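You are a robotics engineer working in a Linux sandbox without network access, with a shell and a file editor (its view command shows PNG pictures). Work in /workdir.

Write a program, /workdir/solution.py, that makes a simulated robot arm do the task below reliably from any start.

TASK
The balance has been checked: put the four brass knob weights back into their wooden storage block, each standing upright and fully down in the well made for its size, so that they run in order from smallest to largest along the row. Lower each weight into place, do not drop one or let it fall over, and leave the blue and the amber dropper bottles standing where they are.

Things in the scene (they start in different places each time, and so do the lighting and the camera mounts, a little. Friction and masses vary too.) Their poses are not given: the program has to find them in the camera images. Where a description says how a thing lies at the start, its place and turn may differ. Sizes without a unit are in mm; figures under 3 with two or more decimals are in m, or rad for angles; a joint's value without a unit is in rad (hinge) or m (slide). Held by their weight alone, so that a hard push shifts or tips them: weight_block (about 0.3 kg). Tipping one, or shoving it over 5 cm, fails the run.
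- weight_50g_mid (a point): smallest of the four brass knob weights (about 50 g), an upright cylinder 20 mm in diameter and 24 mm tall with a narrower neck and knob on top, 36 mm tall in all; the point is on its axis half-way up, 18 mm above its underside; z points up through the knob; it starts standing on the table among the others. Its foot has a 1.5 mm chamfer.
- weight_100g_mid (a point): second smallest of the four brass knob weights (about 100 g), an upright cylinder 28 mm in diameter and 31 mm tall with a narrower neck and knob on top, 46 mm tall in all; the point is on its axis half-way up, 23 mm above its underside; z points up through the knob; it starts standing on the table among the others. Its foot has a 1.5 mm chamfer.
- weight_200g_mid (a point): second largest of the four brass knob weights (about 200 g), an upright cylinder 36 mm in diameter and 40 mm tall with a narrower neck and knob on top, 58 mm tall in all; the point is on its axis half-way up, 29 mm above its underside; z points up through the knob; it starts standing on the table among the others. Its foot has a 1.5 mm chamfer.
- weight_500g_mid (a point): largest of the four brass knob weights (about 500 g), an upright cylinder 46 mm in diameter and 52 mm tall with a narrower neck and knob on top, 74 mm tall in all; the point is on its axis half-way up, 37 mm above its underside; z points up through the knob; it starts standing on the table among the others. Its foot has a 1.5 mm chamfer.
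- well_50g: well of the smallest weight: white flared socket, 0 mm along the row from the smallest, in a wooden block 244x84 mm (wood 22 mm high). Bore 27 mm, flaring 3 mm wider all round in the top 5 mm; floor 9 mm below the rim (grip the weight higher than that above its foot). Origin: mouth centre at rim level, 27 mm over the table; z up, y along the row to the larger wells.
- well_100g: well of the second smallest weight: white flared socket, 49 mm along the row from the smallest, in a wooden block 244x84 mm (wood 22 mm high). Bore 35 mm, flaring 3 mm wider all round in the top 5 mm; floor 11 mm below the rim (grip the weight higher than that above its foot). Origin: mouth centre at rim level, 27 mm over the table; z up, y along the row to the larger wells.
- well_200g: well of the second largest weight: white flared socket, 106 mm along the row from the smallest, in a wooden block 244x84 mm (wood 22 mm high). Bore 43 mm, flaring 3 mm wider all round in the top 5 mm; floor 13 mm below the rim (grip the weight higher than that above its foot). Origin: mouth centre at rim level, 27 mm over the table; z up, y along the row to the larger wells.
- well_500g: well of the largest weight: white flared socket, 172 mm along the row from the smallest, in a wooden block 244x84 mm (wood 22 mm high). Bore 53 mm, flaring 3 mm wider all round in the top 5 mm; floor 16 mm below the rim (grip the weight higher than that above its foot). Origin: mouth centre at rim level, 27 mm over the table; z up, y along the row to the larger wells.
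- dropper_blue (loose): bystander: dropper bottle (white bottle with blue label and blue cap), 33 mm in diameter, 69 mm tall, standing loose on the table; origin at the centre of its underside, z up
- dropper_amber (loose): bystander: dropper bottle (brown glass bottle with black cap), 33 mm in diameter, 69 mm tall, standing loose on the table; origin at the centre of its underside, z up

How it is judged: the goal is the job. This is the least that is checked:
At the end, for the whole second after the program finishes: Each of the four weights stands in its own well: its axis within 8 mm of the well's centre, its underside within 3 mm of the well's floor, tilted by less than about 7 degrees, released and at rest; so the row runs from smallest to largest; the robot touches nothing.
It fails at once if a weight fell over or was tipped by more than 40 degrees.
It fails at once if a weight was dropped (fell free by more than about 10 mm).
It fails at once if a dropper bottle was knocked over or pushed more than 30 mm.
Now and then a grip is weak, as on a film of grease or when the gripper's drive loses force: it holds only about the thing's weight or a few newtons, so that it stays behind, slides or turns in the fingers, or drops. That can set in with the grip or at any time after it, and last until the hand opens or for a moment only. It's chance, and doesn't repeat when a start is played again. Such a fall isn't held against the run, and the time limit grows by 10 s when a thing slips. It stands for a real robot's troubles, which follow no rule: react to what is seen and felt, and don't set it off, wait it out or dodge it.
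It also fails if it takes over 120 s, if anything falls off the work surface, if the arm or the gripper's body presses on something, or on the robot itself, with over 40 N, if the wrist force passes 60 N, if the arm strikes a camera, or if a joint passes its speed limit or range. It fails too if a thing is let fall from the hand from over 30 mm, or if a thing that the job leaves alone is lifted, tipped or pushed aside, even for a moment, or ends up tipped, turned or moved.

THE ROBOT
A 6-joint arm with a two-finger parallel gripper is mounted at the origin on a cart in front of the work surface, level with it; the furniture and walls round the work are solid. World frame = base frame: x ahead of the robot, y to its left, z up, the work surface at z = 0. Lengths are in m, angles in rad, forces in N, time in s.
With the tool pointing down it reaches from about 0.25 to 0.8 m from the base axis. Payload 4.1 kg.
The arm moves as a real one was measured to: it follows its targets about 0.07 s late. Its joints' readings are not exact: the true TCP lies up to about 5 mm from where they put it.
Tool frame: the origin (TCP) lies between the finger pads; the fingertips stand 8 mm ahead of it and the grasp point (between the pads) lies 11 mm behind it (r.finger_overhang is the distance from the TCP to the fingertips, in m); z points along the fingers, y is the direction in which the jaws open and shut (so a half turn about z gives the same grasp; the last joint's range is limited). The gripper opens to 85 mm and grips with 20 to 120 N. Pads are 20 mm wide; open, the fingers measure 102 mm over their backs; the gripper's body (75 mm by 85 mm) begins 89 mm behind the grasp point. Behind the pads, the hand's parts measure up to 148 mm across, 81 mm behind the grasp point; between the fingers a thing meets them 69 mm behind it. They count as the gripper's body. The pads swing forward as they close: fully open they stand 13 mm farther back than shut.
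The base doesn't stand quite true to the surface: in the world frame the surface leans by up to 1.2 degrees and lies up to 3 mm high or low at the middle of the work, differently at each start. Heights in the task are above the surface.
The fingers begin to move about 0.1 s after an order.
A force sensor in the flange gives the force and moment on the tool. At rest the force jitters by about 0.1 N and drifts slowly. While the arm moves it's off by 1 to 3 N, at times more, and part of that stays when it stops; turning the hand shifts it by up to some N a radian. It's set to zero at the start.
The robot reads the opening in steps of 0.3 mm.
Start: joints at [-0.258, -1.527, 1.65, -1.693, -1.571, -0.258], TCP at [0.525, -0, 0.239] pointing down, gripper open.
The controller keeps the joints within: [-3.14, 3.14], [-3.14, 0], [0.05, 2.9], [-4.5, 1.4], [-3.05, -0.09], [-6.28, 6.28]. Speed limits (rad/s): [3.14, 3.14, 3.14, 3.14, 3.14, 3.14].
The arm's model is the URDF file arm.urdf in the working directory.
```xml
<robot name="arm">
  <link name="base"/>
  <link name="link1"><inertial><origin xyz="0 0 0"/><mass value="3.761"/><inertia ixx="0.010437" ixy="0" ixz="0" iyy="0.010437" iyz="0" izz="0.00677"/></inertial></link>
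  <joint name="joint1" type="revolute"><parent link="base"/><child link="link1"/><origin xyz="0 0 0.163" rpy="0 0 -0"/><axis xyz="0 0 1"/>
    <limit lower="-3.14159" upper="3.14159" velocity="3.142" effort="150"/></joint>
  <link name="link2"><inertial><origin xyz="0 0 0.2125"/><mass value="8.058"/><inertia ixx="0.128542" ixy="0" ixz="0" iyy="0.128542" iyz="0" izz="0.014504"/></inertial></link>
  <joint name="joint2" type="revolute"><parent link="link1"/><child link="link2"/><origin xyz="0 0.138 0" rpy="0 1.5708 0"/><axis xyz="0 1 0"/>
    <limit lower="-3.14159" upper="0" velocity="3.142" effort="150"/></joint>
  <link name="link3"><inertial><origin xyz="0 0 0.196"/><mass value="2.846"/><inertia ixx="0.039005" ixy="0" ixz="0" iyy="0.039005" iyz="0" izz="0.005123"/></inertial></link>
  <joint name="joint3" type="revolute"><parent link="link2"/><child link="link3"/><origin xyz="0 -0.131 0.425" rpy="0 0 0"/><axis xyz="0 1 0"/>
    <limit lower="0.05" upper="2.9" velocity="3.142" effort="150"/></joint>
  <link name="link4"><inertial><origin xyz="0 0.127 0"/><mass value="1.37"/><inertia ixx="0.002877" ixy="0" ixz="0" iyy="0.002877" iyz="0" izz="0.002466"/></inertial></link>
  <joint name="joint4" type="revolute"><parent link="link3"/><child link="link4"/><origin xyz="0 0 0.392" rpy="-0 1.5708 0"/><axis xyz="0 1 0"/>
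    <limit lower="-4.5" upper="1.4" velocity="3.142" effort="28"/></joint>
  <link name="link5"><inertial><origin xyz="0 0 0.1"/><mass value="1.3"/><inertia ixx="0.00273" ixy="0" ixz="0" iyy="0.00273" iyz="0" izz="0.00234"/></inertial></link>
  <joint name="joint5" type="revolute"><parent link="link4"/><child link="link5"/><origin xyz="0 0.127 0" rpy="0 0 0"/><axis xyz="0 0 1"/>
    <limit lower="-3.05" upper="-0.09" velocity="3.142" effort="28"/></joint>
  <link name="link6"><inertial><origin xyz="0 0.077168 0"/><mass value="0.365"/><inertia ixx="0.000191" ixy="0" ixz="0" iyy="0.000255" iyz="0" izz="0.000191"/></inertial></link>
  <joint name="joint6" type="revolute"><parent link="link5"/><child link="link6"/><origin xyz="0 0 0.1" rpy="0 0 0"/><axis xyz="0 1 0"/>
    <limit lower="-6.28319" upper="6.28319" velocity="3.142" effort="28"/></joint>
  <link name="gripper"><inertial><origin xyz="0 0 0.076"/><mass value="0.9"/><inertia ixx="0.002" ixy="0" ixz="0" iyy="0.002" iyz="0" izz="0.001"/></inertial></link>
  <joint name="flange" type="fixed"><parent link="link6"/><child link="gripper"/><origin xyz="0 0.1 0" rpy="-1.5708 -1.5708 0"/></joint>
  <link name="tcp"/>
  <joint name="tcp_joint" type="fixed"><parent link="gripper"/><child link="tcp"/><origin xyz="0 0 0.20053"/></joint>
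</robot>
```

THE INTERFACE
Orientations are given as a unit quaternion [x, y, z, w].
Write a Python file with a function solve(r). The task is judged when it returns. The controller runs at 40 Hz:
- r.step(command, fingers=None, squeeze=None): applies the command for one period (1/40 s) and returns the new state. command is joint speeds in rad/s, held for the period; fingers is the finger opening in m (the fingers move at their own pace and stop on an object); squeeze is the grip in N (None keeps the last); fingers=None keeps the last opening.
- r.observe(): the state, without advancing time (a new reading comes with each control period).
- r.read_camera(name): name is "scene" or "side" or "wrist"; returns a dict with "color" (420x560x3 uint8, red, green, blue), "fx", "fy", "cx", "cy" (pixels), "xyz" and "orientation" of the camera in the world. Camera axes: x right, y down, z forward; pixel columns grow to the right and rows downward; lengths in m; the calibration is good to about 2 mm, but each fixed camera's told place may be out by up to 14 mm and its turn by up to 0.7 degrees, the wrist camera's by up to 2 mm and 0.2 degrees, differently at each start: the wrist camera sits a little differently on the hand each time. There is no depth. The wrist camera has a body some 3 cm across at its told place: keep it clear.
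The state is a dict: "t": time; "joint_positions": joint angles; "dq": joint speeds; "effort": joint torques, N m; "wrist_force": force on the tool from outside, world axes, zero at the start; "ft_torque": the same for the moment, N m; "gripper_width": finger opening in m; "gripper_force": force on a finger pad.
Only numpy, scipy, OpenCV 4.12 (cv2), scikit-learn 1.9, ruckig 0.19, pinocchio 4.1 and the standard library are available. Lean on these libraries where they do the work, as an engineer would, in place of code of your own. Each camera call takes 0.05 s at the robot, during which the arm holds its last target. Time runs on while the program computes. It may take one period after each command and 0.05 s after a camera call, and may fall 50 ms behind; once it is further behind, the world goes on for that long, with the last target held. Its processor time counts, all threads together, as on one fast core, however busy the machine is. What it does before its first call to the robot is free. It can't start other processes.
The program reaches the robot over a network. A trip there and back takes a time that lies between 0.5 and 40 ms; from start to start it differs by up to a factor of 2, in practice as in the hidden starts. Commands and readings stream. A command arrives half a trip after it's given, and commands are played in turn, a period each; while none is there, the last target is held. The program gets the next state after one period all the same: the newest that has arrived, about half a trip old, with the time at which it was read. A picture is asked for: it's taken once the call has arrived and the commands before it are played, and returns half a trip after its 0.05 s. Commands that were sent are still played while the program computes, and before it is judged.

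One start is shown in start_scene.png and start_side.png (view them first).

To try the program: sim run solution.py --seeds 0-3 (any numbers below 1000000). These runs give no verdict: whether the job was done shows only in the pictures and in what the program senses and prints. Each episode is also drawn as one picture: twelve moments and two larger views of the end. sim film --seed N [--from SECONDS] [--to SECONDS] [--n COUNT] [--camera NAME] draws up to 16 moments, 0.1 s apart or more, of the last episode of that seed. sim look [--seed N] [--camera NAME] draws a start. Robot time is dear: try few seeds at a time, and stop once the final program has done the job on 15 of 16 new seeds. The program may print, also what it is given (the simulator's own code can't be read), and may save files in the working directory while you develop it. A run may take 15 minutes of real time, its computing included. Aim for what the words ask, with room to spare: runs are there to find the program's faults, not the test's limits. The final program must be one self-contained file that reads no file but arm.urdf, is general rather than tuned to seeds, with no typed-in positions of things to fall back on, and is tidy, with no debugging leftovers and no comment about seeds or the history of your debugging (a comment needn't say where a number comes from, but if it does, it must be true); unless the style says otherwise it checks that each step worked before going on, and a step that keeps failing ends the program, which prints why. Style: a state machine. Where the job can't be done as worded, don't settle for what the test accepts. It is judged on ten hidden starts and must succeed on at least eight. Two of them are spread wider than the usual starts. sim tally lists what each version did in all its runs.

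View /workdir/start_scene.png

View /workdir/start_side.png

```bash
cd /workdir; ls -la; sim --help; sim run --help; sim look --help; sim film --help; nproc; python3 -c "import cv2, pinocchio, ruckig; print('ok')"
```

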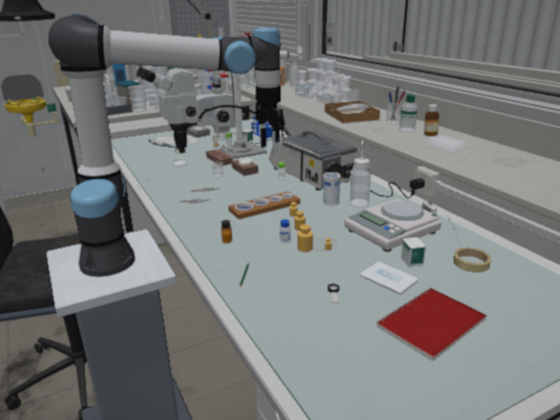

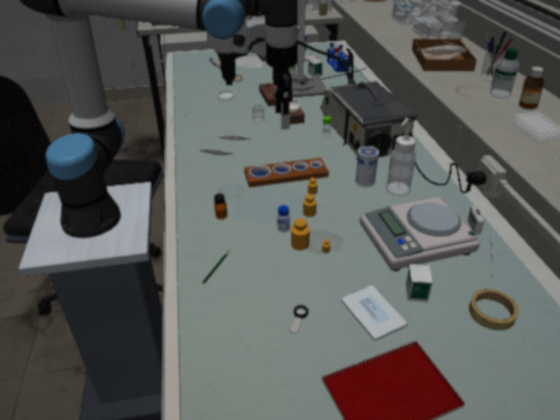

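```text
total 600
drwxr-xr-x  3 agent agent   4096 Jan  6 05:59 .
drwxr-xr-x 23 root  root    4096 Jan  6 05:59 ..
-rw-r--r--  1 agent agent   2854 Jan  1  1970 arm.urdf
drwxr-xr-x  2 agent agent   4096 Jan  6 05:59 pics
-rw-r--r--  1 agent agent 276037 Jan  1  1970 start_scene.png
-rw-r--r--  1 agent agent 317531 Jan  1  1970 start_side.png
usage: sim [-h] {run,look,film,tally} ...

positional arguments:
  {run,look,film,tally}

options:
  -h, --help            show this help message and exit
usage: sim run [-h] [--seeds SEEDS] [--film] program

positional arguments:
  program

options:
  -h, --help     show this help message and exit
  --seeds SEEDS
  --film
usage: sim look [-h] [--seed SEED] [--camera CAMERA]

options:
  -h, --help       show this help message and exit
  --seed SEED
  --camera CAMERA
usage: sim film [-h] [--seed SEED] [--from START] [--to STOP] [--n N]
                [--camera CAMERA]

options:
  -h, --help       show this help message and exit
  --seed SEED
  --from START
  --to STOP
  --n N
  --camera CAMERA
4
ok
```

```bash
cd /workdir; for s in 0 1 2 3 4 5 6 7; do sim look --seed $s --camera side; done; sim look --seed 0 --camera wrist; sim look --seed 1; ls pics
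```

```text
picture: /workdir/pics/look_1.png
picture: /workdir/pics/look_2.png
picture: /workdir/pics/look_3.png
picture: /workdir/pics/look_4.png
picture: /workdir/pics/look_5.png
picture: /workdir/pics/look_6.png
picture: /workdir/pics/look_7.png
picture: /workdir/pics/look_8.png
picture: /workdir/pics/look_9.png
picture: /workdir/pics/look_10.png
look_1.png
look_10.png
look_2.png
look_3.png
look_4.png
look_5.png
look_6.png
look_7.png
look_8.png
look_9.png
```

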